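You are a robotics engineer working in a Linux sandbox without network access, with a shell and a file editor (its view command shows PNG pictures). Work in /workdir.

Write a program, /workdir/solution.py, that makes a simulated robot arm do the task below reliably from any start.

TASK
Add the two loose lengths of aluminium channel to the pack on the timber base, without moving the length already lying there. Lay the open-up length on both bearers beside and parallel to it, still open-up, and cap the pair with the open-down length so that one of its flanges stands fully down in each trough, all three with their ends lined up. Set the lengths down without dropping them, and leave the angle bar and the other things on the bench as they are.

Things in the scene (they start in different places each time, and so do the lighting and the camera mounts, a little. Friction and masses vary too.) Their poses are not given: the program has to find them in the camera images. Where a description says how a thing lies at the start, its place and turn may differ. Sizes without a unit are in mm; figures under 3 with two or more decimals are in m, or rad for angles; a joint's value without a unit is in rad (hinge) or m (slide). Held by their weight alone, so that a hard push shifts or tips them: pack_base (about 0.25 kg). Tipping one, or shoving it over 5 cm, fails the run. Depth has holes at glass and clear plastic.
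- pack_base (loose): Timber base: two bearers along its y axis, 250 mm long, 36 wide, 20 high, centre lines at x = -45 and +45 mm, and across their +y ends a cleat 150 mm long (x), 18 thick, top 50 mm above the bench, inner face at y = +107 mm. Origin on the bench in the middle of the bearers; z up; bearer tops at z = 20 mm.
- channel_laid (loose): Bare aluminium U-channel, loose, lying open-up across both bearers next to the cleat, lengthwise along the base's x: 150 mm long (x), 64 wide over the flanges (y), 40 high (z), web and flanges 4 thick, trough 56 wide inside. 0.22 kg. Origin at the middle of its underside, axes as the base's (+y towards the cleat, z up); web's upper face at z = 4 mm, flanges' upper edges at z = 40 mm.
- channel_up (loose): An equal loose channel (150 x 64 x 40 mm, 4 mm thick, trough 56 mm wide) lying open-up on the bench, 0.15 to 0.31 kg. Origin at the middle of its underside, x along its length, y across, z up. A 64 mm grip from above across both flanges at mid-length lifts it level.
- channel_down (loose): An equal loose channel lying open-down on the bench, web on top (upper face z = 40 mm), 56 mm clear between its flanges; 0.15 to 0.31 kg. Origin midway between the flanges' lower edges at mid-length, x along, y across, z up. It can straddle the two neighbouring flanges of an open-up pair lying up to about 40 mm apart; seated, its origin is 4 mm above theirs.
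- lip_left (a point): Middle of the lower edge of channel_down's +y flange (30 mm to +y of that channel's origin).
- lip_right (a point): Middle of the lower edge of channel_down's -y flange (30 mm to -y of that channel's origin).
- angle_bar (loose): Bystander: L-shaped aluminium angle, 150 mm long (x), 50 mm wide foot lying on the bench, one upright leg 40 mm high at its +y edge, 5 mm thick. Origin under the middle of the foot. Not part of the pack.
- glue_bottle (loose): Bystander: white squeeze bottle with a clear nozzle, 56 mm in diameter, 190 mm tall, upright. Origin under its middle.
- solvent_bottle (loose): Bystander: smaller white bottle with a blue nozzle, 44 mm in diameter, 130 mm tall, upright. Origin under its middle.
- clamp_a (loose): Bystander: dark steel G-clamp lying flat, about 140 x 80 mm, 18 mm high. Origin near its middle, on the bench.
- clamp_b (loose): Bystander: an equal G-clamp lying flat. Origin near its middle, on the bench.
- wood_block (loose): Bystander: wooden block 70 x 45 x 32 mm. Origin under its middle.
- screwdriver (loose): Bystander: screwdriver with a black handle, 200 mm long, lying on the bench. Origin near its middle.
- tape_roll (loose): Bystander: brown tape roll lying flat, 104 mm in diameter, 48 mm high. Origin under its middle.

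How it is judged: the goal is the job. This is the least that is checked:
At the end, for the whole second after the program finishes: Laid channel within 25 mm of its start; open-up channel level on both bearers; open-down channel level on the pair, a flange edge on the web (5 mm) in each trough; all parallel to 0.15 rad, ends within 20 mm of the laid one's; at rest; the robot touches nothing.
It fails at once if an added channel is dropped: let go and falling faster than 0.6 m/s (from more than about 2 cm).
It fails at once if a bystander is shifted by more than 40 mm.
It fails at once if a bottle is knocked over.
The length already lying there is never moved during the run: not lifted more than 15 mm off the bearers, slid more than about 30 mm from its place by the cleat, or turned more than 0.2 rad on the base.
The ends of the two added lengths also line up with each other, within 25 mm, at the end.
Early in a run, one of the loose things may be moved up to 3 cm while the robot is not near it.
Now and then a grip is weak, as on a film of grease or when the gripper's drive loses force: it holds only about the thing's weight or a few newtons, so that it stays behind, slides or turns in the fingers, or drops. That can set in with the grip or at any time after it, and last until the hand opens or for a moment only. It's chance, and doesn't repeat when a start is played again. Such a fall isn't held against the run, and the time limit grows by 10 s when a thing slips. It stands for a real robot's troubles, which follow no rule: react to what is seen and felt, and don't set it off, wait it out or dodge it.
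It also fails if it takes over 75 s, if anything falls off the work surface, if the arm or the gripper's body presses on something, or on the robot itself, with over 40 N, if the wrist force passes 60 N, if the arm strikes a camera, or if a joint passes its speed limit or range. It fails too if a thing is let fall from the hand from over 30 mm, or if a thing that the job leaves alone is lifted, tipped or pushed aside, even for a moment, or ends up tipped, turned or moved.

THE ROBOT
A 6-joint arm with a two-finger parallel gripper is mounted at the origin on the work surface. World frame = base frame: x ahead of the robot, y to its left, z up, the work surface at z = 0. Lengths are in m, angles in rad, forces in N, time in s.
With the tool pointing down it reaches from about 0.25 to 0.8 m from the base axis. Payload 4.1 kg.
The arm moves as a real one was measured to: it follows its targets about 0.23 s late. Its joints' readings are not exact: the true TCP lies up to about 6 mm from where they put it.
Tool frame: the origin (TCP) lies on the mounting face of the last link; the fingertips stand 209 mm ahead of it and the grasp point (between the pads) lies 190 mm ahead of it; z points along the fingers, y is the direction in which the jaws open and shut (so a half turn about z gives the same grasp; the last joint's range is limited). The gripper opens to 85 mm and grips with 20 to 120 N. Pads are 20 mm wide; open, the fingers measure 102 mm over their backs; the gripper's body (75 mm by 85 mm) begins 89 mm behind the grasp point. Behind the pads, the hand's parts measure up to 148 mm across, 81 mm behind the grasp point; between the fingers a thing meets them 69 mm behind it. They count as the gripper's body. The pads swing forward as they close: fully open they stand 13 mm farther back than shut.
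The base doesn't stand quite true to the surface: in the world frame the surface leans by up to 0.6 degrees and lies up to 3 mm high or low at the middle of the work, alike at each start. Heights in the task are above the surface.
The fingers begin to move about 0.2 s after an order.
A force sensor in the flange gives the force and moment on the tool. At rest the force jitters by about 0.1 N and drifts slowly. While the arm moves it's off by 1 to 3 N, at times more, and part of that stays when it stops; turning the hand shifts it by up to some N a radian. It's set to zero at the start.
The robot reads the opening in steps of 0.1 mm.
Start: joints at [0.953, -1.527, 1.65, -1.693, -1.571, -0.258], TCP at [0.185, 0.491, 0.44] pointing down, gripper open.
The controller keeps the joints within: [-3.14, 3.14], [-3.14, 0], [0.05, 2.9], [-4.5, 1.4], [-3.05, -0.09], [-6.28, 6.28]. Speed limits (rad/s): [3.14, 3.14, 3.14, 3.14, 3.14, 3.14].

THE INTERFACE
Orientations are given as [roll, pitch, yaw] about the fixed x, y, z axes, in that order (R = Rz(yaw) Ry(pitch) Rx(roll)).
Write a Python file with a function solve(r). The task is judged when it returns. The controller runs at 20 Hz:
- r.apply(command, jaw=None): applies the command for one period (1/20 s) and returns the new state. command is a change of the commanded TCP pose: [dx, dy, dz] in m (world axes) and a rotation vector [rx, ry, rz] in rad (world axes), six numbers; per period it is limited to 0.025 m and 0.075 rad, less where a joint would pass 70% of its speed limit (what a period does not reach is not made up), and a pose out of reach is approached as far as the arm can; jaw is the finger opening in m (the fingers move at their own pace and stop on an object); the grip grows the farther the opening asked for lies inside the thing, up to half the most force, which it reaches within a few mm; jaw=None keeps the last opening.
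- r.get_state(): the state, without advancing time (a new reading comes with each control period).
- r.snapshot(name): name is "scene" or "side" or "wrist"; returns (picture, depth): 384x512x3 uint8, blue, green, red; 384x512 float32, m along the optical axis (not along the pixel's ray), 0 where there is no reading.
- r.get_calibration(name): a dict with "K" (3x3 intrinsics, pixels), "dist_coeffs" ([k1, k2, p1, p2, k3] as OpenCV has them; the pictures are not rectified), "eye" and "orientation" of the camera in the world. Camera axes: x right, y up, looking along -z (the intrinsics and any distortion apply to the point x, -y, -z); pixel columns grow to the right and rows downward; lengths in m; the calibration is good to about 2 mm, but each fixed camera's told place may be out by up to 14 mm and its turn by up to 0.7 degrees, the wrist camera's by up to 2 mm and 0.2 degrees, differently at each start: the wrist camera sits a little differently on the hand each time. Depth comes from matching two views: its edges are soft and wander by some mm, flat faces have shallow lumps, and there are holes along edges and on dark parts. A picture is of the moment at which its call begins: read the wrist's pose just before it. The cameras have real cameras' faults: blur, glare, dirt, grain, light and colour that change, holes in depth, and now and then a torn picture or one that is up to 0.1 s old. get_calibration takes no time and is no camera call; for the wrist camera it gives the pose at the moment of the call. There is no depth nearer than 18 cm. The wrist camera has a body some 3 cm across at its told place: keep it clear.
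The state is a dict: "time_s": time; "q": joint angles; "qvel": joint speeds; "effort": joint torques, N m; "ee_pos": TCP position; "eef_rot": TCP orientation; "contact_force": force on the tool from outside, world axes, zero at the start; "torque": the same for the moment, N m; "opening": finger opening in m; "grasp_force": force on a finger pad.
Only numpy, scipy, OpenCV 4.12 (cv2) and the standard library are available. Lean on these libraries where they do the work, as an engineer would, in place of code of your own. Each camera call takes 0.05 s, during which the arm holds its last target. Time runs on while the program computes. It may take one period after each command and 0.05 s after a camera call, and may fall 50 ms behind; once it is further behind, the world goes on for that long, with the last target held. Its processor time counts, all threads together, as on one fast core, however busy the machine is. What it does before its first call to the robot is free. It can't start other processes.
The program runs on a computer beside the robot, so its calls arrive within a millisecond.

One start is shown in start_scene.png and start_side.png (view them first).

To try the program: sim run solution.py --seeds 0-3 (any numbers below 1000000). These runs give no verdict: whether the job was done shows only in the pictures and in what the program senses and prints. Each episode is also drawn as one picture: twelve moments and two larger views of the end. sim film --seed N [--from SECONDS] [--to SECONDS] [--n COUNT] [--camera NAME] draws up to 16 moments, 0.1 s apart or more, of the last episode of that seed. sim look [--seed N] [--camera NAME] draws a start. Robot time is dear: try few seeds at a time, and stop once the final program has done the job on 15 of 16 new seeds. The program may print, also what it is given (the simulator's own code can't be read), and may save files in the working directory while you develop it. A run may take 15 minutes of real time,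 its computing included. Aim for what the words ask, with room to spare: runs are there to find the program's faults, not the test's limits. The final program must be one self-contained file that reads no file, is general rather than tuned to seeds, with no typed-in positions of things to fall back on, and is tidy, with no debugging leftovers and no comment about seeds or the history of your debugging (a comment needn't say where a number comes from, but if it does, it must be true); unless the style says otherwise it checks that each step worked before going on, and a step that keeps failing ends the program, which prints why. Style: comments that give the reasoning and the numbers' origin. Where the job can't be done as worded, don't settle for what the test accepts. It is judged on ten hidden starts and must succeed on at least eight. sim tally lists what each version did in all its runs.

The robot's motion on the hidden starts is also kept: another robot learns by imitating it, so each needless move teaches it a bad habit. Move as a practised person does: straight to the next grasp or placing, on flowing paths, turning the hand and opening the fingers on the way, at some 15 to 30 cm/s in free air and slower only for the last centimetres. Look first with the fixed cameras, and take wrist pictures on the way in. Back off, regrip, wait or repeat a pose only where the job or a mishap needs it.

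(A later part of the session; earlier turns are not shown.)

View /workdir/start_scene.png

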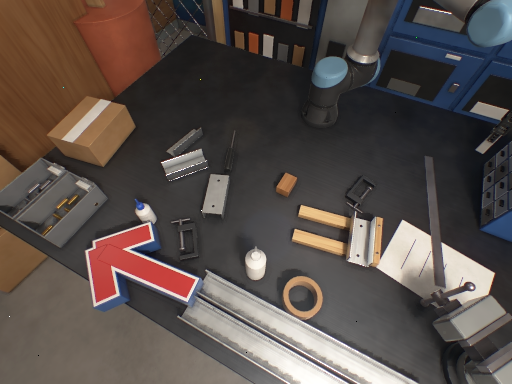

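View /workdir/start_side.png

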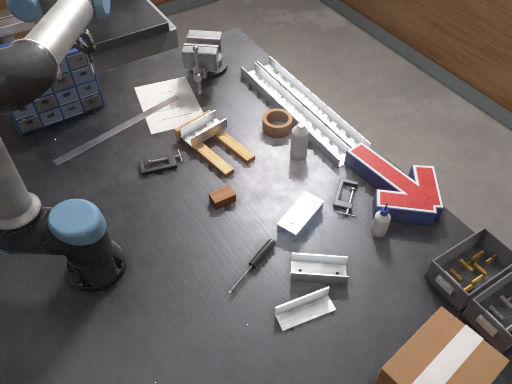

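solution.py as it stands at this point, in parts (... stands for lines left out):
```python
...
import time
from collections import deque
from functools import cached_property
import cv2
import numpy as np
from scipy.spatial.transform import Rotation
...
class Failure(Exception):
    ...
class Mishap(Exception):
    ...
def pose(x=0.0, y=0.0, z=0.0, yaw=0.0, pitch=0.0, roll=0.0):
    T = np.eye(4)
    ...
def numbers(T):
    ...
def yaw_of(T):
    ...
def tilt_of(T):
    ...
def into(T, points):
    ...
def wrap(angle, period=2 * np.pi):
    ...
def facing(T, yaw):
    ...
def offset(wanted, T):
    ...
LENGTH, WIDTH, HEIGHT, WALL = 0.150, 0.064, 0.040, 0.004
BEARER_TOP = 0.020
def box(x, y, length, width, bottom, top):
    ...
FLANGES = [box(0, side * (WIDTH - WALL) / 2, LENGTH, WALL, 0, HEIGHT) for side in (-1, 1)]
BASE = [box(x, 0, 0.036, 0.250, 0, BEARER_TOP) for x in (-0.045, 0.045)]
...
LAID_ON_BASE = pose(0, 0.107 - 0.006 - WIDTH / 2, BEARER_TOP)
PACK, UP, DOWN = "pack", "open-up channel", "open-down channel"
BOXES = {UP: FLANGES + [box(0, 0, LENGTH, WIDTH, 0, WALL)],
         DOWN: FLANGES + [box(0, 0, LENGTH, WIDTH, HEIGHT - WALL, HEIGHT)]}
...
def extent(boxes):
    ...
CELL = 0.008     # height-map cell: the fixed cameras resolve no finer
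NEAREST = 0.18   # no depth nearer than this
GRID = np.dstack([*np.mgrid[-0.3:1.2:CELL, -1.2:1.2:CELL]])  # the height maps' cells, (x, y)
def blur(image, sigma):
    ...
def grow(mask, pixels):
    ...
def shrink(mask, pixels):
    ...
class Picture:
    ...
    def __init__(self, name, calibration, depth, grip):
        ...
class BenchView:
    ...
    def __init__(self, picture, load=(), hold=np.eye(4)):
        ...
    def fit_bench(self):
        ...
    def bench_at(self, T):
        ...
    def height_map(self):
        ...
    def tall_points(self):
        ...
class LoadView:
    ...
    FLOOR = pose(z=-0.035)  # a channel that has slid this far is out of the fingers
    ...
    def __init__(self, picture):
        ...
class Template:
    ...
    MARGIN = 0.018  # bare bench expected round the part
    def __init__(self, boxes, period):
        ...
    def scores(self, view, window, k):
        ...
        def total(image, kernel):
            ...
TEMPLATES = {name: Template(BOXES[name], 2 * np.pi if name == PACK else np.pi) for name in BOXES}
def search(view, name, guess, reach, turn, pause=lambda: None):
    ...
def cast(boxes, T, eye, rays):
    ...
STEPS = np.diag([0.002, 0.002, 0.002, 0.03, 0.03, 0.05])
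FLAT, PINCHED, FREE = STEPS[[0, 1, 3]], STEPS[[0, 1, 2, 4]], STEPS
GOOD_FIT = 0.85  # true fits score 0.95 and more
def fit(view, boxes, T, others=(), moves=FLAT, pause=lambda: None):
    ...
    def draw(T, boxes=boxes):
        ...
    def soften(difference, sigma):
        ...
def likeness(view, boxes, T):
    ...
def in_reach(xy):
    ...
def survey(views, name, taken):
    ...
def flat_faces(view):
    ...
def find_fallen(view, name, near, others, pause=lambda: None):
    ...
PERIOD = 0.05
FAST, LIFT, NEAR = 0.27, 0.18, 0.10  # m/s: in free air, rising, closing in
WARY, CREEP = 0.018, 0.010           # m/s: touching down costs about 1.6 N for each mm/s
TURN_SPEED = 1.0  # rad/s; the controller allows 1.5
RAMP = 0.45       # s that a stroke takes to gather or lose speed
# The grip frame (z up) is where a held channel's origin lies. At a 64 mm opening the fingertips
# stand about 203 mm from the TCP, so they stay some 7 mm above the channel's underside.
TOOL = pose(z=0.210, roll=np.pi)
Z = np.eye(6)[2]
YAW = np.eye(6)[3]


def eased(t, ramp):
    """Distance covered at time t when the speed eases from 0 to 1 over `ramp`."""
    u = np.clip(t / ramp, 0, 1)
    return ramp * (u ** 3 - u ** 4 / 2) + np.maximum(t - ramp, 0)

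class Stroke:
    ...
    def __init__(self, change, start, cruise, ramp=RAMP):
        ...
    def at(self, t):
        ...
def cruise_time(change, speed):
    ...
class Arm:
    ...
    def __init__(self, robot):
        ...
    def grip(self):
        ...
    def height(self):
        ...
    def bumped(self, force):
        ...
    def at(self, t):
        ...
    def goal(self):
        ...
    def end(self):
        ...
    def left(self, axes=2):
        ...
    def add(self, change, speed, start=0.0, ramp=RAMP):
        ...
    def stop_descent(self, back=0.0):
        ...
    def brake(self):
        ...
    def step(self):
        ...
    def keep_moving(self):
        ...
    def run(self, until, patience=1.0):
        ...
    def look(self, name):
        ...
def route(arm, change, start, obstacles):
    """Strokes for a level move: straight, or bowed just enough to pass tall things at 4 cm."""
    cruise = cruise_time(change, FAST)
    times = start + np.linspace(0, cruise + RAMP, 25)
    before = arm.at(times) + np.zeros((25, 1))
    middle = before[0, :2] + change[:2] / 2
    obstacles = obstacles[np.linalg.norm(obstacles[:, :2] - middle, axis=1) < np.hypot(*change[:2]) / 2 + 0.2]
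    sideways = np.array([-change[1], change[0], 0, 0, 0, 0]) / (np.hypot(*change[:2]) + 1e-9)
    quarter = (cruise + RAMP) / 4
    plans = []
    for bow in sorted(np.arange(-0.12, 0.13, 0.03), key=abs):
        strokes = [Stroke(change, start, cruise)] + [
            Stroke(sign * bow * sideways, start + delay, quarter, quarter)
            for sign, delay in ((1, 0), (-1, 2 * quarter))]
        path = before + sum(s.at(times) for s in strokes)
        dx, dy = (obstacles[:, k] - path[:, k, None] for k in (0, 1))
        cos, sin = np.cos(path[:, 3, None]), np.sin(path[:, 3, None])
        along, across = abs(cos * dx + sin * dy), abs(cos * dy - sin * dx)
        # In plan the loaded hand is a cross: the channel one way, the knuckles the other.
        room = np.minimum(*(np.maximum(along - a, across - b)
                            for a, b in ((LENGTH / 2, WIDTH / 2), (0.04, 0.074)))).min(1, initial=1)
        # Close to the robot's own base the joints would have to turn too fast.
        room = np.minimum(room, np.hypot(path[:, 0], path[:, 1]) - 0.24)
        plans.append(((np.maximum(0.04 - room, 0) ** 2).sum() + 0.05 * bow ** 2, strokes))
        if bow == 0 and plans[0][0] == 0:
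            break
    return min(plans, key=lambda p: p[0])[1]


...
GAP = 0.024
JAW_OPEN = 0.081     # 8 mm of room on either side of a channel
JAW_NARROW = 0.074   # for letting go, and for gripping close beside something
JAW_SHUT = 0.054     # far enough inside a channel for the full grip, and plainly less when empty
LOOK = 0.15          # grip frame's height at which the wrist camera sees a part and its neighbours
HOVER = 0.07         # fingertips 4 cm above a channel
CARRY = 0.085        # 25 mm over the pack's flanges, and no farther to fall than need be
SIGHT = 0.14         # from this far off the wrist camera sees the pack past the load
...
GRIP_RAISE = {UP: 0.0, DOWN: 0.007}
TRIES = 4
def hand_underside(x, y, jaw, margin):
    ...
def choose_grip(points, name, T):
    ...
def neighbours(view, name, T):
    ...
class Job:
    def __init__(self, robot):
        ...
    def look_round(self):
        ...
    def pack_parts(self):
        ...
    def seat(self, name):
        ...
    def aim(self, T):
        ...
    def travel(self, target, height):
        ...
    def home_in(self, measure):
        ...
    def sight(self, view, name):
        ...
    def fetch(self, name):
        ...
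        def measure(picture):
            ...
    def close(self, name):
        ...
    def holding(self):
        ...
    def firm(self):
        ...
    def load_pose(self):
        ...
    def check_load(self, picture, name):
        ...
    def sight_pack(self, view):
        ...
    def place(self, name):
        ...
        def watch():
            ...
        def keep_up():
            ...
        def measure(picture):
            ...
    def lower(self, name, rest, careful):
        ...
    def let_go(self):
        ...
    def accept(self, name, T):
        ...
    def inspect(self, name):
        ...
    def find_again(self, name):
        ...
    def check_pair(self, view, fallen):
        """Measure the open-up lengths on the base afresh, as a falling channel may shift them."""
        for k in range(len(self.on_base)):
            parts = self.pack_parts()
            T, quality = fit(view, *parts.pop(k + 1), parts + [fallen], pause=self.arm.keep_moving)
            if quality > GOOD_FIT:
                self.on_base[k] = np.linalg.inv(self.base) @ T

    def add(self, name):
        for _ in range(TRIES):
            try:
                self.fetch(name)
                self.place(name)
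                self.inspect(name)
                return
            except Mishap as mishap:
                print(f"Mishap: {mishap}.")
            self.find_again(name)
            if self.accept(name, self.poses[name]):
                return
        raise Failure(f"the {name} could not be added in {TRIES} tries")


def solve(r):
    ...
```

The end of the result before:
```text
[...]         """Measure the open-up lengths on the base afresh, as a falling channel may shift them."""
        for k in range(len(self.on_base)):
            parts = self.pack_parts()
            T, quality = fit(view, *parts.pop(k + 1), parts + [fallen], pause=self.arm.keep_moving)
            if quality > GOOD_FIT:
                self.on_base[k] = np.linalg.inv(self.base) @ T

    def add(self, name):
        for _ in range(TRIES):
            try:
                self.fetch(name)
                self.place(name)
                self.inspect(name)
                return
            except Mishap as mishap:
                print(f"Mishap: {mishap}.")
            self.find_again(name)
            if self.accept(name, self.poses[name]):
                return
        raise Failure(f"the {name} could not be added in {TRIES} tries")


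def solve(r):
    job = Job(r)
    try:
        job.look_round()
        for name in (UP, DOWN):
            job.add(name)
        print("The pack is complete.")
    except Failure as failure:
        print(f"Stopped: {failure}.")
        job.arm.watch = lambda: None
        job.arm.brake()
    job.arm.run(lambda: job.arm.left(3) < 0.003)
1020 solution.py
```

```bash
cd /workdir; cat > e8.py <<'E'
exec(open('ed.py').read())
rep("Z = np.eye(6)[2]\nYAW = np.eye(6)[3]\n","Z = np.eye(6)[2]  # picks the height out of a pose's six numbers\n")
rep("""    middle = before[0, :2] + change[:2] / 2
    obstacles = obstacles[np.linalg.norm(obstacles[:, :2] - middle, axis=1) < np.hypot(*change[:2]) / 2 + 0.2]
    sideways = np.array([-change[1], change[0], 0, 0, 0, 0]) / (np.hypot(*change[:2]) + 1e-9)
""","""    middle, length = before[0, :2] + change[:2] / 2, np.hypot(*change[:2])
    obstacles = obstacles[np.linalg.norm(obstacles[:, :2] - middle, axis=1) < length / 2 + 0.2]
    sideways = np.array([-change[1], change[0], 0, 0, 0, 0]) / (length + 1e-9)
""")
rep('''    def add(self, name):
''','''    def add(self, name):
        """Put one channel on the pack, starting again from where it lies after each mishap."""
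''')
open('solution.py','w').write(s)
E
python3 e8.py; sed -n '1,/^# -* moving/p' solution.py | grep -nE "DBG|seed" ; grep -cE "^def |^class " solution.py; grep -E "^def |^class " solution.py | sort | uniq -d; sim run solution.py --seeds 2000-2007 | grep -v printed
```

```bash
cd /workdir; sed -n '1,/^# -* moving/p' solution.py
```

```text
37
seed 2000: ran (20.26 s, 0.81 s of it while the program computed)
  peaks (forces smoothed over 0.04 s; joint_speed as a share of its limit): {'wrist_N': 15.52, 'joint_speed': 0.27}
    The open-up channel is in place: off by -0.5 mm lengthwise, -0.9 mm sideways, -0.2 mm in height and -0.000 rad.
    The open-down channel is in place: off by +0.4 mm lengthwise, -0.5 mm sideways, -0.6 mm in height and +0.003 rad.
    The pack is complete.
seed 2001: ran (23.57 s, 0.72 s of it while the program computed)
  peaks (forces smoothed over 0.04 s; joint_speed as a share of its limit): {'wrist_N': 15.91, 'joint_speed': 0.37}
    The open-up channel is in place: off by -1.5 mm lengthwise, -1.2 mm sideways, -0.9 mm in height and -0.005 rad.
    The open-down channel is in place: off by +0.6 mm lengthwise, -1.8 mm sideways, -1.0 mm in height and -0.006 rad.
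    The pack is complete.
seed 2002: ran (21.37 s, 0.62 s of it while the program computed)
  peaks (forces smoothed over 0.04 s; joint_speed as a share of its limit): {'wrist_N': 12.81, 'joint_speed': 0.29}
    The open-up channel is in place: off by -0.6 mm lengthwise, -1.9 mm sideways, -0.8 mm in height and -0.005 rad.
    The open-down channel is in place: off by +1.1 mm lengthwise, -0.8 mm sideways, -1.1 mm in height and +0.001 rad.
    The pack is complete.
seed 2003: ran (24.9 s, 0.95 s of it while the program computed)
  peaks (forces smoothed over 0.04 s; joint_speed as a share of its limit): {'wrist_N': 13.77, 'joint_speed': 0.2}
    The open-up channel is in place: off by +0.4 mm lengthwise, +0.6 mm sideways, -0.0 mm in height and +0.003 rad.
    The open-down channel is in place: off by +0.4 mm lengthwise, +1.3 mm sideways, +0.1 mm in height and +0.000 rad.
    The pack is complete.
seed 2004: ran (24.39 s, 1.04 s of it while the program computed)
  peaks (forces smoothed over 0.04 s; joint_speed as a share of its limit): {'wrist_N': 15.73, 'joint_speed': 0.38}
    The open-up channel is in place: off by +1.0 mm lengthwise, +0.6 mm sideways, -0.8 mm in height and +0.007 rad.
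    The open-down channel is in place: off by +0.4 mm lengthwise, +1.1 mm sideways, -1.3 mm in height and +0.004 rad.
    The pack is complete.
seed 2005: ran (21.44 s, 1.64 s of it while the program computed)
  peaks (forces smoothed over 0.04 s; joint_speed as a share of its limit): {'wrist_N': 16.28, 'joint_speed': 0.27}
    The open-up channel is in place: off by +1.4 mm lengthwise, -1.5 mm sideways, -0.2 mm in height and +0.007 rad.
    The open-down channel is in place: off by +0.1 mm lengthwise, -1.6 mm sideways, -0.4 mm in height and -0.003 rad.
    The pack is complete.
seed 2006: ran (29.77 s, 1.17 s of it while the program computed)
  peaks (forces smoothed over 0.04 s; joint_speed as a share of its limit): {'wrist_N': 17.29, 'joint_speed': 0.3}
    The open-up channel is in place: off by +0.0 mm lengthwise, +1.3 mm sideways, -0.2 mm in height and -0.002 rad.
    Mishap: the open-down channel slipped from the fingers.
    The open-down channel is in place: off by +1.3 mm lengthwise, +1.4 mm sideways, -0.2 mm in height and +0.000 rad.
    The pack is complete.
seed 2007: ran (22.76 s, 0.96 s of it while the program computed)
  peaks (forces smoothed over 0.04 s; joint_speed as a share of its limit): {'wrist_N': 18.08, 'joint_speed': 0.26}
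    The open-up channel is in place: off by -0.1 mm lengthwise, -1.8 mm sideways, +0.1 mm in height and -0.001 rad.
    The open-down channel is in place: off by +1.0 mm lengthwise, -0.4 mm sideways, +0.6 mm in height and -0.001 rad.
    The pack is complete.
seed 2000 drawn, picture: /workdir/pics/film_84_2000.png
seed 2001 drawn, picture: /workdir/pics/film_84_2001.png
seed 2002 drawn, picture: /workdir/pics/film_84_2002.png
seed 2003 drawn, picture: /workdir/pics/film_84_2003.png
seed 2004 drawn, picture: /workdir/pics/film_84_2004.png
seed 2005 drawn, picture: /workdir/pics/film_84_2005.png
seed 2006 drawn, picture: /workdir/pics/film_84_2006.png
seed 2007 drawn, picture: /workdir/pics/film_84_2007.png
8 run
```

```text
"""Add two aluminium channels to the pack on the timber base.

The fixed cameras find the parts roughly, by correlating height maps. On the way in, the wrist
camera's depth is compared with box models of the parts, which gives their poses to about a
millimetre. The hand moves on overlapping smooth strokes, so corrections blend into the motion
under way. Each channel is gripped across its flanges, watched while carried, set down by touch
and checked from above; after a mishap it is found again and fetched from where it lies.
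"""
import time
from collections import deque
from functools import cached_property

import cv2
import numpy as np
from scipy.spatial.transform import Rotation

cv2.setNumThreads(1)  # all threads count against the computing time


class Failure(Exception):
    """The job cannot go on."""


class Mishap(Exception):
    """A step went wrong in a way that a fresh look and a new grip can mend."""


# ---------------------------------------------------------------- poses (4x4 matrices)
def pose(x=0.0, y=0.0, z=0.0, yaw=0.0, pitch=0.0, roll=0.0):
    T = np.eye(4)
    T[:3, :3] = Rotation.from_euler("xyz", [roll, pitch, yaw]).as_matrix()
    T[:3, 3] = x, y, z
    return T


def numbers(T):
    """The arguments of pose() that give T."""
    return np.r_[T[:3, 3], Rotation.from_matrix(T[:3, :3]).as_euler("xyz")[::-1]]


def yaw_of(T):
    return np.arctan2(T[1, 0], T[0, 0])


def tilt_of(T):
    return np.arccos(np.clip(T[2, 2], -1, 1))


def into(T, points):
    """Points expressed in the frame T."""
    return (points - T[:3, 3]) @ T[:3, :3]


def wrap(angle, period=2 * np.pi):
    return (angle + period / 2) % period - period / 2


def facing(T, yaw):
    """A channel is the same end for end: the one of its two poses that points nearer to `yaw`."""
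    return T if np.cos(yaw_of(T) - yaw) >= 0 else T @ pose(yaw=np.pi)


def offset(wanted, T):
    """How far a channel at T is from where it is wanted, as numbers() in that frame."""
    return numbers(np.linalg.inv(wanted) @ facing(T, yaw_of(wanted)))


# ---------------------------------------------------------------- the parts (the task's sizes, m)
LENGTH, WIDTH, HEIGHT, WALL = 0.150, 0.064, 0.040, 0.004
BEARER_TOP = 0.020


def box(x, y, length, width, bottom, top):
    return np.array([[x - length / 2, y - width / 2, bottom], [x + length / 2, y + width / 2, top]])


FLANGES = [box(0, side * (WIDTH - WALL) / 2, LENGTH, WALL, 0, HEIGHT) for side in (-1, 1)]
BASE = [box(x, 0, 0.036, 0.250, 0, BEARER_TOP) for x in (-0.045, 0.045)]
BASE.append(box(0, 0.116, 0.150, 0.018, BEARER_TOP, 0.050))
# Some 6 mm from the cleat's inner face. Only a first guess: the wrist camera measures it.
LAID_ON_BASE = pose(0, 0.107 - 0.006 - WIDTH / 2, BEARER_TOP)
PACK, UP, DOWN = "pack", "open-up channel", "open-down channel"
BOXES = {UP: FLANGES + [box(0, 0, LENGTH, WIDTH, 0, WALL)],
         DOWN: FLANGES + [box(0, 0, LENGTH, WIDTH, HEIGHT - WALL, HEIGHT)]}
BOXES[PACK] = BASE + [b + LAID_ON_BASE[:3, 3] for b in BOXES[UP]]


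def extent(boxes):
    """Half length and half width."""
    return np.abs(boxes).max((0, 1))[:2]


# ---------------------------------------------------------------- seeing
CELL = 0.008     # height-map cell: the fixed cameras resolve no finer
NEAREST = 0.18   # no depth nearer than this
GRID = np.dstack([*np.mgrid[-0.3:1.2:CELL, -1.2:1.2:CELL]])  # the height maps' cells, (x, y)


def blur(image, sigma):
    return cv2.GaussianBlur(image, (0, 0), sigma)


def grow(mask, pixels):
    return cv2.dilate(mask.astype(np.uint8), np.ones((2 * pixels + 1,) * 2, np.uint8)) > 0


def shrink(mask, pixels):
    return ~grow(~mask, pixels)


class Picture:
    """A depth picture with its camera's eye and rays, and the grip frame when it was taken."""
    pixel_rays = {}

    def __init__(self, name, calibration, depth, grip):
        stride = 2 if name == "wrist" else 1  # about 2 mm a pixel is enough at close range
        if name not in self.pixel_rays:
            v, u = np.mgrid[:depth.shape[0]:stride, :depth.shape[1]:stride].astype(np.float32)
            p = cv2.undistortPoints(np.dstack([u, v]).reshape(-1, 1, 2), calibration["K"],
                                    calibration["dist_coeffs"]).reshape(*u.shape, 2)
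            self.pixel_rays[name] = np.dstack([p[..., 0], -p[..., 1], -np.ones_like(u)])
        turn = Rotation.from_euler("xyz", calibration["orientation"]).as_matrix()
        self.rays = self.pixel_rays[name] @ turn.T.astype(np.float32)
        self.eye = np.array(calibration["eye"], np.float32)
        self.depth = np.ascontiguousarray(depth[::stride, ::stride])
        self.name, self.grip = name, grip


class BenchView:
    """A picture's points, sheared so that the bench seen in it is z = 0.

    That takes the bench's lean and the camera's mounting error out of all heights.
    """
    contrast = 0.08  # the most that one pixel's depth error counts for in a fit

    def __init__(self, picture, load=(), hold=np.eye(4)):
        self.eye, self.rays, self.depth = picture.eye.copy(), picture.rays.copy(), picture.depth
        self.points = self.eye + self.rays * self.depth[..., None]
        self.valid = self.depth > 0
        if picture.name == "wrist":
            # Leave out the hand, its load, and the soft edges round them and round large holes.
            x, y, z = into(picture.grip, self.points).transpose(2, 0, 1)
            own = self.valid & (abs(x) < 0.085) & (abs(y) < 0.055) & (z > -0.015)
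            own |= np.isfinite(cast(load, picture.grip @ hold, self.eye, self.rays.transpose(2, 0, 1)))
            self.valid &= ~grow(own | grow(shrink(~self.valid, 2), 2), 3)
        self.plane = self.fit_bench()
        for a in (self.rays, self.eye, self.points):
            a[..., 2] -= a[..., :2] @ self.plane[:2]
        self.eye[2] -= self.plane[2]
        self.points[..., 2] -= self.plane[2]

    def fit_bench(self):
        p = self.points[::3, ::3][self.valid[::3, ::3]].astype(float)
        p = p[(abs(p[:, 2]) < 0.04) & (np.hypot(p[:, 0], p[:, 1]) < 0.85)]
        if len(p) < 100:
            return np.zeros(3, np.float32)
        A = np.c_[p[:, :2], np.ones(len(p))]
        error = p[:, 2] - np.percentile(p[:, 2], 25)  # everything else stands above the bench
        for band in (0.010, 0.006, 0.004, 0.003):
            near = abs(error) <= max(band, np.percentile(abs(error), 10))
            plane = np.linalg.lstsq(A[near], p[near, 2], rcond=None)[0]
            error = p[:, 2] - A @ plane
        return plane.astype(np.float32)

    def bench_at(self, T):
        """World height of the bench under T."""
        return float(self.plane @ [T[0, 3], T[1, 3], 1])

    @cached_property
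    def height_map(self):
        """Heights on GRID, and how well each cell was seen (0 to 1)."""
        p = self.points[self.valid]
        ij = np.round((p[:, :2] - GRID[0, 0]) / CELL).astype(int)
        keep = (ij >= 0).all(1) & (ij < GRID.shape[:2]).all(1) & (p[:, 2] > -0.02) & (p[:, 2] < 0.2)
        top = np.full(GRID.shape[:2], -1, np.float32)
        np.maximum.at(top, tuple(ij[keep].T), p[keep, 2])
        hit = (top > -1).astype(np.float32)
        cover = blur(hit, 0.5)
        height = blur(np.clip(top, 0, 0.07) * hit, 0.5) / np.maximum(cover, 1e-3)
        return height, np.minimum(2 * cover, 1)

    def tall_points(self):
        """Points, one per cubic centimetre, of things too tall to carry a channel over."""
        z = self.points[..., 2]
        tall = shrink(self.valid & (z > 0.075) & (z < 0.2), 1)  # shrinking drops stray pixels
        return np.unique(np.round(self.points[tall], 2), axis=0)


class LoadView:
    """The part of a wrist picture that shows the held channel, in the grip frame.

    Much of the channel is too near to give depth, but the hole it leaves has its outline, so
    large holes count as the nearest depth. Whatever lies below FLOOR is flattened onto that plane.
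    """
    FLOOR = pose(z=-0.035)  # a channel that has slid this far is out of the fingers
    contrast = 0.010        # keeps the ragged outline from outweighing the true depth readings

    def __init__(self, picture):
        self.frame = picture.grip @ self.FLOOR
        self.eye = into(self.frame, picture.eye).astype(np.float32)
        self.rays = picture.rays @ self.frame[:3, :3].astype(np.float32)
        floor = -self.eye[2] / np.minimum(self.rays[..., 2], -0.1)
        self.depth = np.minimum(np.maximum(picture.depth, NEAREST), floor)
        self.points = self.eye + self.rays * self.depth[..., None]
        # At the pads' height: the stretch ahead of the fingers, and the strip between them,
        # whose far end the palm may hide.
        to_pads = floor * (1 - 0.055 / self.eye[2])
        x, y, _ = (self.eye + self.rays * to_pads[..., None]).transpose(2, 0, 1)
        shown = ((x > 0.025) & (abs(y) < 0.048)) | ((x > -0.062) & (abs(y) < 0.022))
        hole = picture.depth == 0
        self.valid = shown & (~hole | (grow(shrink(hole, 2), 2) & (x > -0.04)))


class Template:
    """A part's softened height map at every 7.5 degrees of turn, for finding it in a view."""
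    MARGIN = 0.018  # bare bench expected round the part

    def __init__(self, boxes, period):
        self.period = period
        self.yaws = np.arange(0, period - 1e-6, np.pi / 24)
        size = extent(boxes) + self.MARGIN
        self.radius = int(np.hypot(*size) / CELL) + 1
        gx, gy = np.mgrid[-self.radius:self.radius + 1, -self.radius:self.radius + 1] * CELL
        self.maps = []
        for yaw in self.yaws:
            x, y = np.cos(yaw) * gx + np.sin(yaw) * gy, np.cos(yaw) * gy - np.sin(yaw) * gx
            height = np.zeros_like(x)
            for low, high in boxes:
                # Soft depth edges and the cell's size smear a 4 mm flange to about 14 mm.
                middle, half = (low + high) / 2, np.maximum((high - low) / 2, 0.007)
                inside = (np.clip((half[0] - abs(x - middle[0])) / CELL + 0.5, 0, 1)
                          * np.clip((half[1] - abs(y - middle[1])) / CELL + 0.5, 0, 1))
                height = np.maximum(height, high[2] * inside)
            mask = ((abs(x) < size[0]) & (abs(y) < size[1])).astype(np.float32)
            self.maps.append((blur(height.astype(np.float32), 0.75) * mask, mask))

    def scores(self, view, window, k):
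        """Likeness (1 = same shape and height) at turn k in a window of the view's height map."""
        shape, mask = self.maps[k]
        height, seen = (layer[window] for layer in view.height_map)

        def total(image, kernel):
            return cv2.filter2D(image, -1, kernel, borderType=cv2.BORDER_CONSTANT)

        weighted = seen * height
        n = total(seen, mask) + 1
        h, t = total(weighted, mask), total(seen, shape)
        together = total(weighted, shape) - h * t / n
        spread = total(weighted * height, mask) - h * h / n + total(seen, shape * shape) - t * t / n
        # The last term marks down places where little of the part would have been seen.
        return 2 * together / (spread + 0.1 * mask.sum() * shape[mask > 0].var())


TEMPLATES = {name: Template(BOXES[name], 2 * np.pi if name == PACK else np.pi) for name in BOXES}


def search(view, name, guess, reach, turn, pause=lambda: None):
    """Pose and score of the best match on the bench within `reach` and `turn` of the guess."""
    template = TEMPLATES[name]
    half = round(reach / CELL) + template.radius
    middle = np.round((guess[:2, 3] - GRID[0, 0]) / CELL).astype(int)
    window = tuple(slice(max(m - half, 0), m + half + 1) for m in middle)
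    inner = (slice(template.radius, -template.radius),) * 2
    best = guess, -1.0
    for k, yaw in enumerate(template.yaws):
        change = wrap(yaw - yaw_of(guess), template.period)
        if abs(change) <= turn:
            pause()
            _, score, _, (j, i) = cv2.minMaxLoc(template.scores(view, window, k)[inner])
            if score > best[1]:
                best = pose(*GRID[window][inner][i, j], 0, yaw_of(guess) + change), score
    return best


def cast(boxes, T, eye, rays):
    """Depth at which each ray (3 x rows x columns) first meets the boxes placed at T."""
    origin = into(T, eye).astype(np.float32)
    inverse = 1 / (np.tensordot(T[:3, :3].T.astype(np.float32), rays, 1) + 1e-9)
    depth = np.full(rays.shape[1:], np.inf, np.float32)
    for corners in boxes:
        a, b = (corners.astype(np.float32) - origin)[:, :, None, None] * inverse
        enter, leave = np.minimum(a, b).max(0), np.maximum(a, b).min(0)
        np.minimum(depth, enter, out=depth, where=enter < leave)
    return depth


# Trial steps of the fit along x, y, z, yaw, pitch and roll: each moves an edge by about a pixel.
STEPS = np.diag([0.002, 0.002, 0.002, 0.03, 0.03, 0.05])
FLAT, PINCHED, FREE = STEPS[[0, 1, 3]], STEPS[[0, 1, 2, 4]], STEPS
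GOOD_FIT = 0.85  # true fits score 0.95 and more


def fit(view, boxes, T, others=(), moves=FLAT, pause=lambda: None):
    """Adjust T until the boxes' drawn depth matches the view (Gauss-Newton, coarse to fine).

    `others` are the (boxes, pose) of parts nearby. Returns the pose and its quality: the share
    of the part's pixels that agree with the picture, or 0 if one of its boxes is not there.
    """
    near = view.valid & (abs(into(T, view.points)[..., :2]) < extent(boxes) + 0.02).all(-1)
    if near.sum() < 300:
        return T, 0.0
    x, y, w, h = cv2.boundingRect(near.astype(np.uint8))
    window = np.s_[y:y + h, x:x + w]
    rays = np.ascontiguousarray(view.rays[window].transpose(2, 0, 1))
    depth, near = view.depth[window], near[window].astype(np.float32)
    behind = -view.eye[2] / np.minimum(rays[2], -0.1)
    for other in others:
        behind = np.minimum(behind, cast(*other, view.eye, rays))

    def draw(T, boxes=boxes):
        pause()
        return np.maximum(np.minimum(behind, cast(boxes, T, view.eye, rays)), NEAREST)

    def soften(difference, sigma):
        return blur(np.clip(difference, -view.contrast, view.contrast) * near, sigma).ravel()

    for sigma in (4, 4, 2.5, 2.5, 1.5, 1.5):
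        error = soften(depth - draw(T), sigma)
        J = np.array([soften(draw(T @ pose(*m)) - draw(T @ pose(*-m)), sigma) / 2 for m in moves])
        weighted = J / (1 + (error / 0.010) ** 2)  # neighbours not in the model count for little
        normal = weighted @ J.T
        step = np.linalg.solve(normal + np.eye(len(J)) * (1e-3 * normal.trace() + 1e-9),
                               weighted @ error)
        T = T @ pose(*(np.clip(step, -4, 4) @ moves))

    drawn = draw(T)
    part = (drawn < behind) & (near > 0)
    if part.sum() < 200:
        return T, 0.0
    for k in range(len(boxes)):
        # A thin flange has too few pixels to tell in the share, so each box is looked for alone.
        without = draw(T, boxes[:k] + boxes[k + 1:])
        expected, seen = soften(drawn - without, 2.5), soften(depth - without, 2.5)
        if expected @ expected > 0.01 and seen @ expected < 0.3 * (expected @ expected):
            return T, 0.0
    # Edges are soft and wander: a pixel agrees if it lies within the depths drawn round it.
    around = np.ones((3, 3), np.uint8)
    agrees = (depth > cv2.erode(drawn, around) - 0.003) & (depth < cv2.dilate(drawn, around) + 0.003)
    return T, float(agrees[part].mean())


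def likeness(view, boxes, T):
    """How like the part at T the view is, the bare bench round it included (1 = the same).

    Drawn from the camera's own place, as flanges seen edge-on nearly vanish in the soft depth.
    """
    region = view.valid & (abs(into(T, view.points)[..., :2]) < extent(boxes) + 0.02).all(-1)
    if region.sum() < 100:
        return 0.0
    x, y, w, h = cv2.boundingRect(region.astype(np.uint8))
    window = np.s_[y:y + h, x:x + w]
    rays, region = view.rays[window].transpose(2, 0, 1), region[window]
    bench = -view.eye[2] / np.minimum(rays[2], -0.1)
    drawn, seen = (blur((bench - depth) * region, sigma)[region] for depth, sigma in
                   ((np.minimum(bench, cast(boxes, T, view.eye, rays)), 1.3), (view.depth[window], 1.0)))
    covariance = np.cov(drawn, seen)
    return float(2 * covariance[0, 1] / (covariance.trace() + 1e-12))


def in_reach(xy):
    """Where the hand can get at a part, with a little to spare."""
    return (abs(np.linalg.norm(xy, axis=-1) - 0.5) < 0.27) & (xy[..., 0] > 0)


def survey(views, name, taken):
    """Likely places of a part, clear of the (boxes, pose) in `taken`, the best first."""
    template, boxes = TEMPLATES[name], BOXES[name]
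    allowed = in_reach(GRID)
    x, y, w, h = cv2.boundingRect(grow(allowed, template.radius).astype(np.uint8))
    window = np.s_[y:y + h, x:x + w]
    cells, allowed = GRID[window], allowed[window]
    for other, T in taken:
        allowed &= (abs((cells - T[:2, 3]) @ T[:2, :2]) > extent(other)).any(-1)
    found = []
    for view in views:
        # Every other turn is enough to propose a place.
        scores = np.array([template.scores(view, window, k) * allowed
                           for k in range(0, len(template.yaws), 2)])
        for _ in range(3):
            k, i, j = np.unravel_index(scores.argmax(), scores.shape)
            scores[:, max(i - 5, 0):i + 6, max(j - 5, 0):j + 6] = 0
            guess = pose(*cells[i, j], 0, template.yaws[2 * k])
            # The two cameras disagree by up to 3 cm, so each finds the part for itself.
            poses = [fit(v, boxes, search(v, name, guess, 0.032, 0.14)[0])[0] for v in views]
            score = np.mean([likeness(v, boxes, T) for v, T in zip(views, poses)])
            if score > 0.92:  # look-alikes reach about 0.8
                return [poses[0]]
            if score > 0.4:   # an open-up channel seen end-on by both cameras scores about 0.6
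                found.append((score, poses[0]))
    places = []
    for _, T in sorted(found, key=lambda f: -f[0]):
        if all(np.linalg.norm((T - P)[:2, 3]) > 0.03 for P in places):
            places.append(T)
    return places


def flat_faces(view):
    """Poses (x along, z the normal) of the flat faces in a wrist view about as large as a web."""
    seen = blur(view.valid.astype(np.float32), 1.0)
    points = blur(view.points * view.valid[..., None], 1.0) / np.maximum(seen, 1e-3)[..., None]
    height = np.where(seen > 0.5, points[..., 2], 1).astype(np.float32)
    # Blurring leaves a flat face as it is, whatever its slope, but moves edges by over 0.5 mm.
    flat = (abs(height - blur(height, 1.5)) < 0.0005) & view.valid & (height > 0.002) & (height < 0.12)
    count, labels, stats, _ = cv2.connectedComponentsWithStats(
        shrink(grow(flat, 1) & (flat | ~view.valid), 1).astype(np.uint8), connectivity=4)
    for label in 1 + np.flatnonzero(stats[1:, cv2.CC_STAT_AREA] > 150):
        p = view.points[(labels == label) & view.valid]
        axes = np.linalg.svd(p - p.mean(0), full_matrices=False)[2]
        normal = axes[2] * np.sign(axes[2, 2])
        in_plane = np.array([axes[0], np.cross(normal, axes[0])])
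        corners = cv2.boxPoints(cv2.minAreaRect(((p - p.mean(0)) @ in_plane.T).astype(np.float32)))
        short, long = sorted(np.diff(corners[:3], axis=0) @ in_plane, key=np.linalg.norm)
        if 0.06 < np.linalg.norm(long) < LENGTH + 0.02 and np.linalg.norm(short) < WIDTH + 0.01:
            along = long / np.linalg.norm(long)
            T = np.eye(4)
            T[:3, :3] = np.c_[along, np.cross(normal, along), normal]
            T[:3, 3] = p.mean(0) + corners.mean(0) @ in_plane
            yield T, np.linalg.norm(long)


def find_fallen(view, name, near, others, pause=lambda: None):
    """Pose of a channel that lies somewhere about `near`, perhaps leaning on something, or None."""
    guesses = [search(view, name, near, 0.12, np.pi, pause)[0]]
    for face, length in flat_faces(view):
        hidden = max(LENGTH - length - 0.02, 0) / 2  # either end may be the hidden one
        guesses += [face @ pose(x, 0, -BOXES[name][-1][1, 2]) for x in {-hidden, hidden}]
    best = None, GOOD_FIT
    for T in guesses:
        if np.linalg.norm((T - near)[:2, 3]) < 0.25 and in_reach(T[:2, 3]):
            for _ in range(2):
                T, quality = fit(view, BOXES[name], T, others, FREE, pause)
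            known = any(boxes is BOXES[name] and np.linalg.norm((T - P)[:3, 3]) < 0.015
                        for boxes, P in others)
            # A model sunk into the bench could pass for the angle bar or for any flat top.
            lowest = T[2, 3] - abs(T[2, :2]) @ extent(BOXES[name])
            if quality > best[1] and not known and lowest > -0.005 and tilt_of(T) < 0.8:
                best = T, quality
    return best[0]


# ---------------------------------------------------------------- moving
```

```bash
cd /workdir; sim run solution.py --seeds 2008-2015 | grep -vE "printed|drawn"; python3 - <<'E'
import cv2,glob,numpy as np
ims=[]
for s in range(2000,2016):
    im=cv2.imread(sorted(glob.glob('pics/film_*_%d.png'%s))[-1])[675:]
    im=cv2.resize(im,(720,270),interpolation=cv2.INTER_AREA);cv2.putText(im,str(s),(280,20),0,.6,(0,255,0),2);ims.append(im)
for k in (0,1): cv2.imwrite('pics/end%d.png'%k,np.vstack([np.hstack(ims[i:i+2]) for i in range(8*k,8*k+8,2)]))
E
```

View /workdir/pics/end0.png

View /workdir/pics/end1.png

View /workdir/pics/film_84_2006.png

```text
seed 2008: ran (20.66 s, 0.76 s of it while the program computed)
  peaks (forces smoothed over 0.04 s; joint_speed as a share of its limit): {'wrist_N': 14.18, 'joint_speed': 0.23}
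    The open-up channel is in place: off by +0.9 mm lengthwise, -0.4 mm sideways, +0.2 mm in height and +0.001 rad.
    The open-down channel has shifted in the fingers; allowing for it.
    The open-down channel is in place: off by -1.0 mm lengthwise, +0.2 mm sideways, +0.3 mm in height and -0.002 rad.
    The pack is complete.
seed 2009: ran (30.47 s, 1.23 s of it while the program computed)
  peaks (forces smoothed over 0.04 s; joint_speed as a share of its limit): {'wrist_N': 14.14, 'joint_speed': 0.22}
    The open-up channel is in place: off by -0.6 mm lengthwise, -0.4 mm sideways, -1.1 mm in height and -0.002 rad.
    Mishap: the grip on the open-down channel went weak.
    The open-down channel is in place: off by +0.2 mm lengthwise, +0.3 mm sideways, -1.0 mm in height and +0.001 rad.
    The pack is complete.
seed 2010: ran (25.77 s, 0.97 s of it while the program computed)
  peaks (forces smoothed over 0.04 s; joint_speed as a share of its limit): {'wrist_N': 15.36, 'joint_speed': 0.36}
    The open-up channel is in place: off by -1.5 mm lengthwise, -0.2 mm sideways, +0.0 mm in height and -0.001 rad.
    The open-down channel is in place: off by -0.0 mm lengthwise, +0.6 mm sideways, +0.0 mm in height and -0.002 rad.
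    The pack is complete.
seed 2011: ran (22.96 s, 0.56 s of it while the program computed)
  peaks (forces smoothed over 0.04 s; joint_speed as a share of its limit): {'wrist_N': 17.1, 'joint_speed': 0.35}
    The open-up channel is in place: off by -1.1 mm lengthwise, +1.0 mm sideways, -0.4 mm in height and -0.001 rad.
    The open-down channel is in place: off by -0.4 mm lengthwise, -0.3 mm sideways, -0.5 mm in height and +0.001 rad.
    The pack is complete.
seed 2012: ran (24.17 s, 1.47 s of it while the program computed)
  peaks (forces smoothed over 0.04 s; joint_speed as a share of its limit): {'wrist_N': 15.33, 'joint_speed': 0.24}
    The open-up channel is in place: off by +0.9 mm lengthwise, -0.3 mm sideways, +0.1 mm in height and +0.000 rad.
    The open-down channel is in place: off by -0.0 mm lengthwise, +0.4 mm sideways, +0.2 mm in height and +0.003 rad.
    The pack is complete.
seed 2013: ran (23.96 s, 1.16 s of it while the program computed)
  peaks (forces smoothed over 0.04 s; joint_speed as a share of its limit): {'wrist_N': 16.31, 'joint_speed': 0.3}
    The open-up channel is in place: off by +0.1 mm lengthwise, -0.8 mm sideways, -1.1 mm in height and -0.004 rad.
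    The open-down channel is in place: off by +0.7 mm lengthwise, +0.5 mm sideways, -0.8 mm in height and -0.001 rad.
    The pack is complete.
seed 2014: ran (23.07 s, 0.67 s of it while the program computed)
  peaks (forces smoothed over 0.04 s; joint_speed as a share of its limit): {'wrist_N': 12.05, 'joint_speed': 0.23}
    The open-up channel is in place: off by +1.0 mm lengthwise, -1.0 mm sideways, -0.6 mm in height and -0.000 rad.
    The open-down channel is in place: off by +0.1 mm lengthwise, -0.1 mm sideways, -0.7 mm in height and +0.011 rad.
    The pack is complete.
seed 2015: ran (21.82 s, 0.92 s of it while the program computed)
  peaks (forces smoothed over 0.04 s; joint_speed as a share of its limit): {'wrist_N': 13.18, 'joint_speed': 0.38}
    The open-up channel is in place: off by -0.1 mm lengthwise, -1.6 mm sideways, -0.2 mm in height and -0.007 rad.
    The open-down channel is in place: off by +1.2 mm lengthwise, -0.9 mm sideways, -0.3 mm in height and +0.001 rad.
    The pack is complete.
8 run
```

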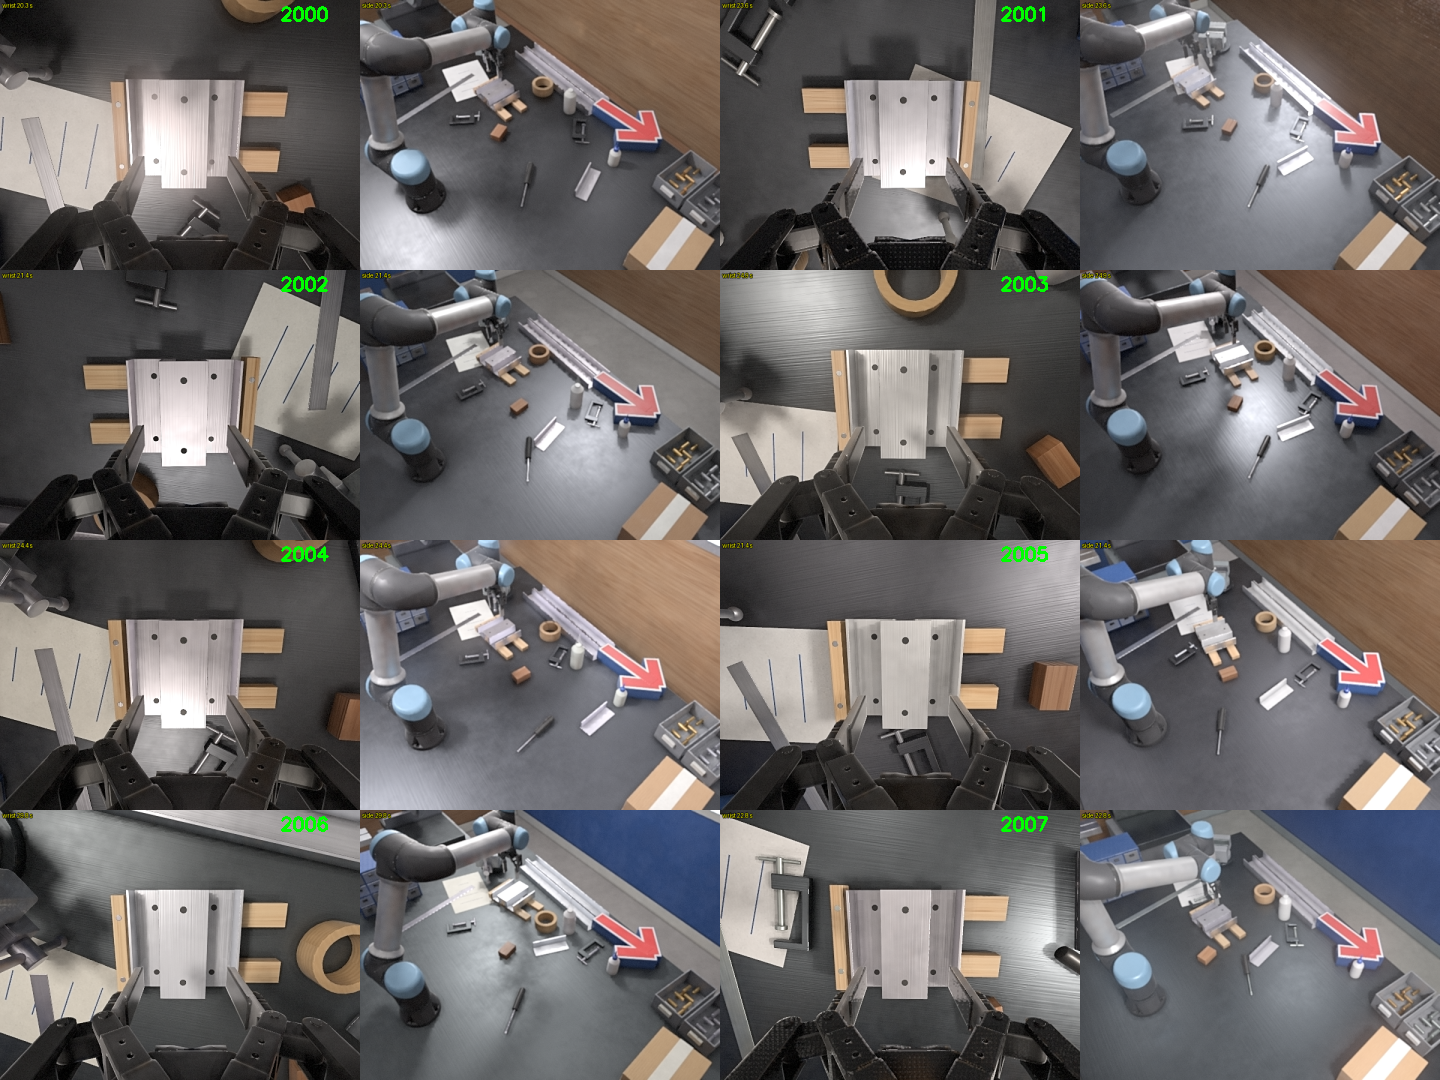

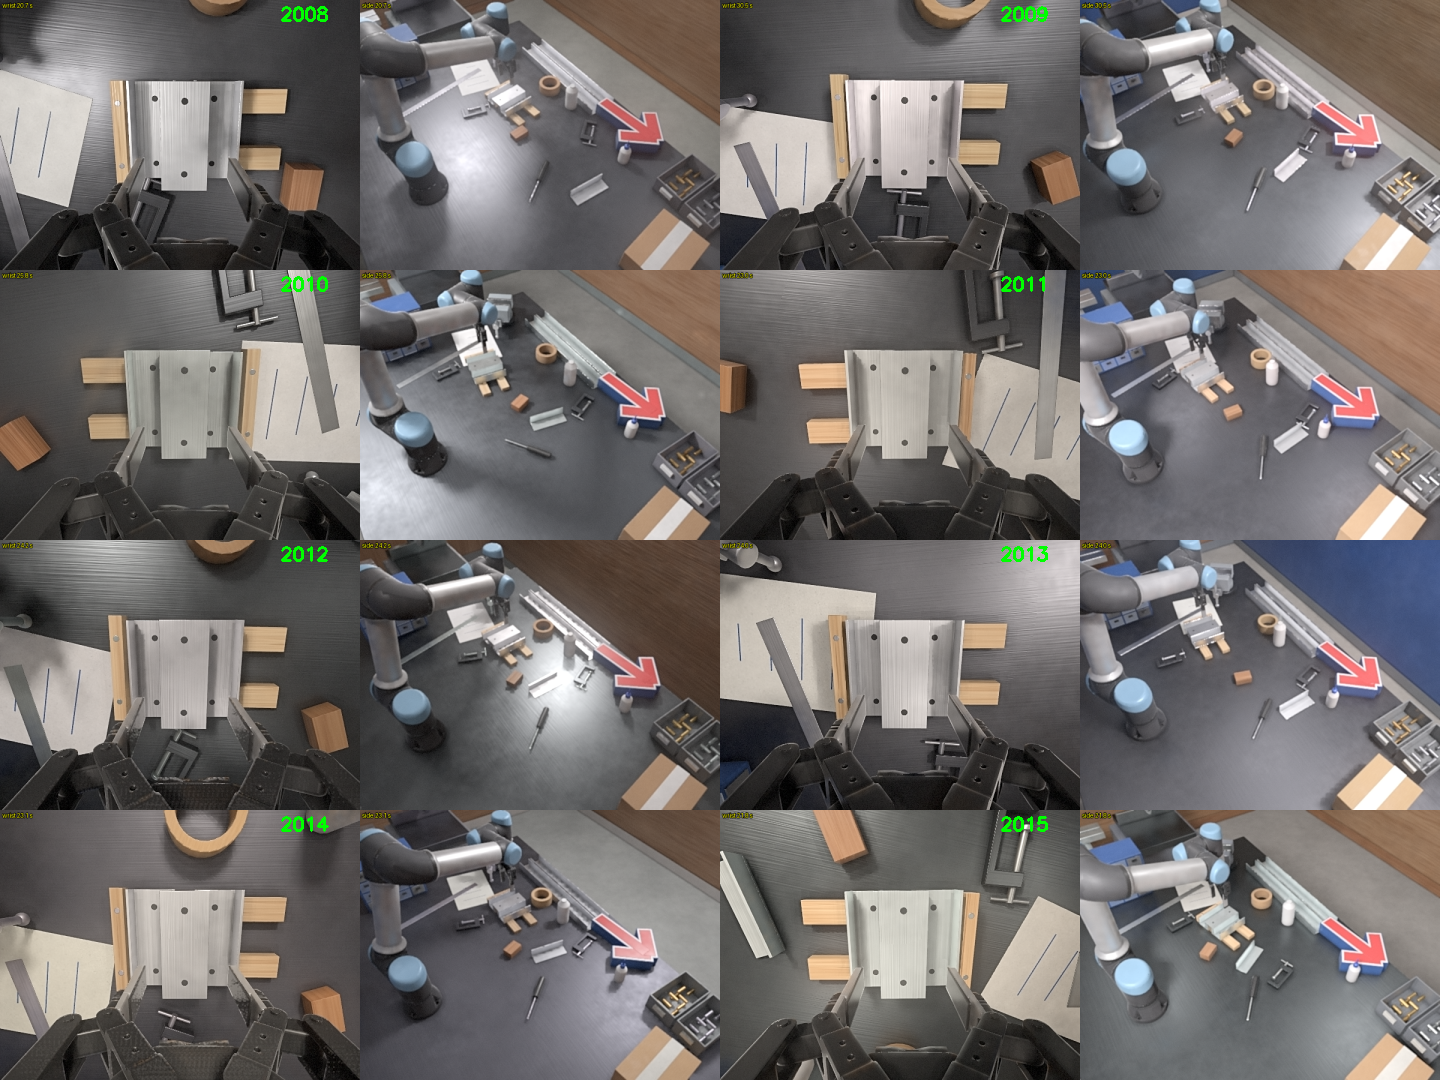

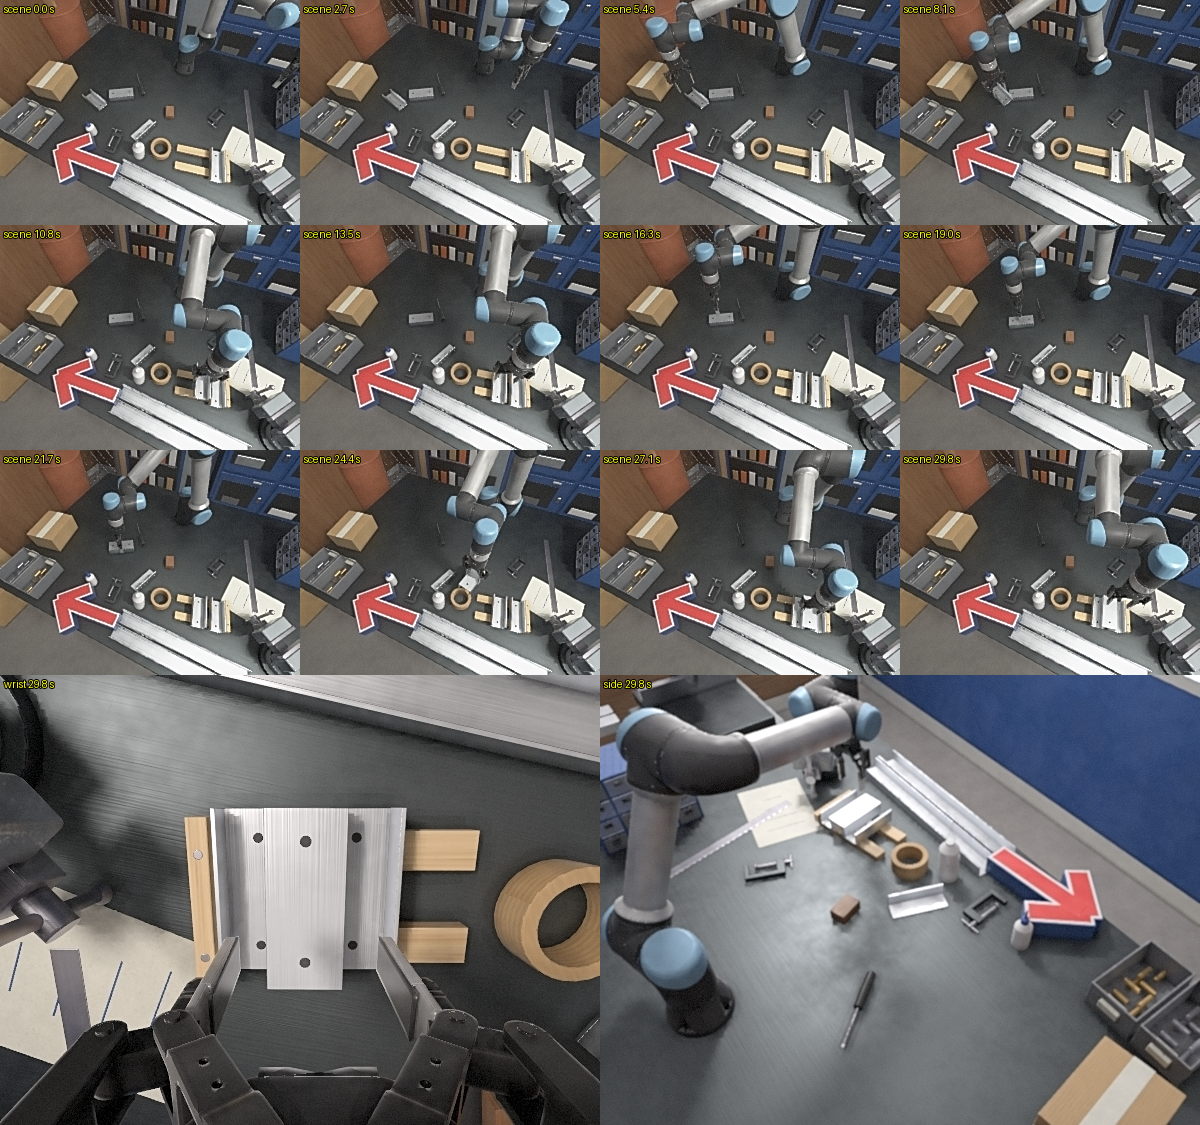

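```bash
cd /workdir; sim tally | tail -30; grep -nciE "dbg|seed|pickle|open\(" solution.py
```

```text
versions 1-1: 8 runs
version 2, hov.py: 2 runs, on seeds 0,3; peak wrist force 1 N, highest fall 0 mm, largest shift of a thing to be left alone 0 mm
version 3, dev.py: 3 runs, on seeds 0-2; peak wrist force 19 N, highest fall 0 mm, largest shift of a thing to be left alone 0 mm
version 4, dev.py: 4 runs, on seeds 1,3-5; peak wrist force 18 N, highest fall 2 mm, largest shift of a thing to be left alone 0 mm
version 5, dev.py: 6 runs, on seeds 6-11; peak wrist force 18 N, highest fall 0 mm, largest shift of a thing to be left alone 0 mm
version 6, dev.py: 8 runs, on seeds 12-19; peak wrist force 20 N, highest fall 0 mm, largest shift of a thing to be left alone 0 mm
version 7, cap2.py: 32 runs, on seeds 100-131; peak wrist force 0 N, highest fall 0 mm, largest shift of a thing to be left alone 0 mm
version 8, dev.py: 8 runs, on seeds 16,20-26; peak wrist force 17 N, highest fall 0 mm, largest shift of a thing to be left alone 0 mm
version 9, devi.py: 2 runs, on seeds 21,25; peak wrist force 18 N, highest fall 38 mm, largest shift of a thing to be left alone 32 mm
version 10, devi.py: 1 runs, on seeds 26; peak wrist force 17 N, highest fall 0 mm, largest shift of a thing to be left alone 0 mm
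version 11, devi.py: 1 runs, on seeds 22; peak wrist force 15 N, highest fall 0 mm, largest shift of a thing to be left alone 0 mm
version 12, devi.py: 1 runs, on seeds 20; peak wrist force 15 N, highest fall 1 mm, largest shift of a thing to be left alone 0 mm
version 13, solution.py as it stands: 16 runs, on seeds 2000-2015; peak wrist force 18 N, highest fall 1 mm, largest shift of a thing to be left alone 0 mm
0
```

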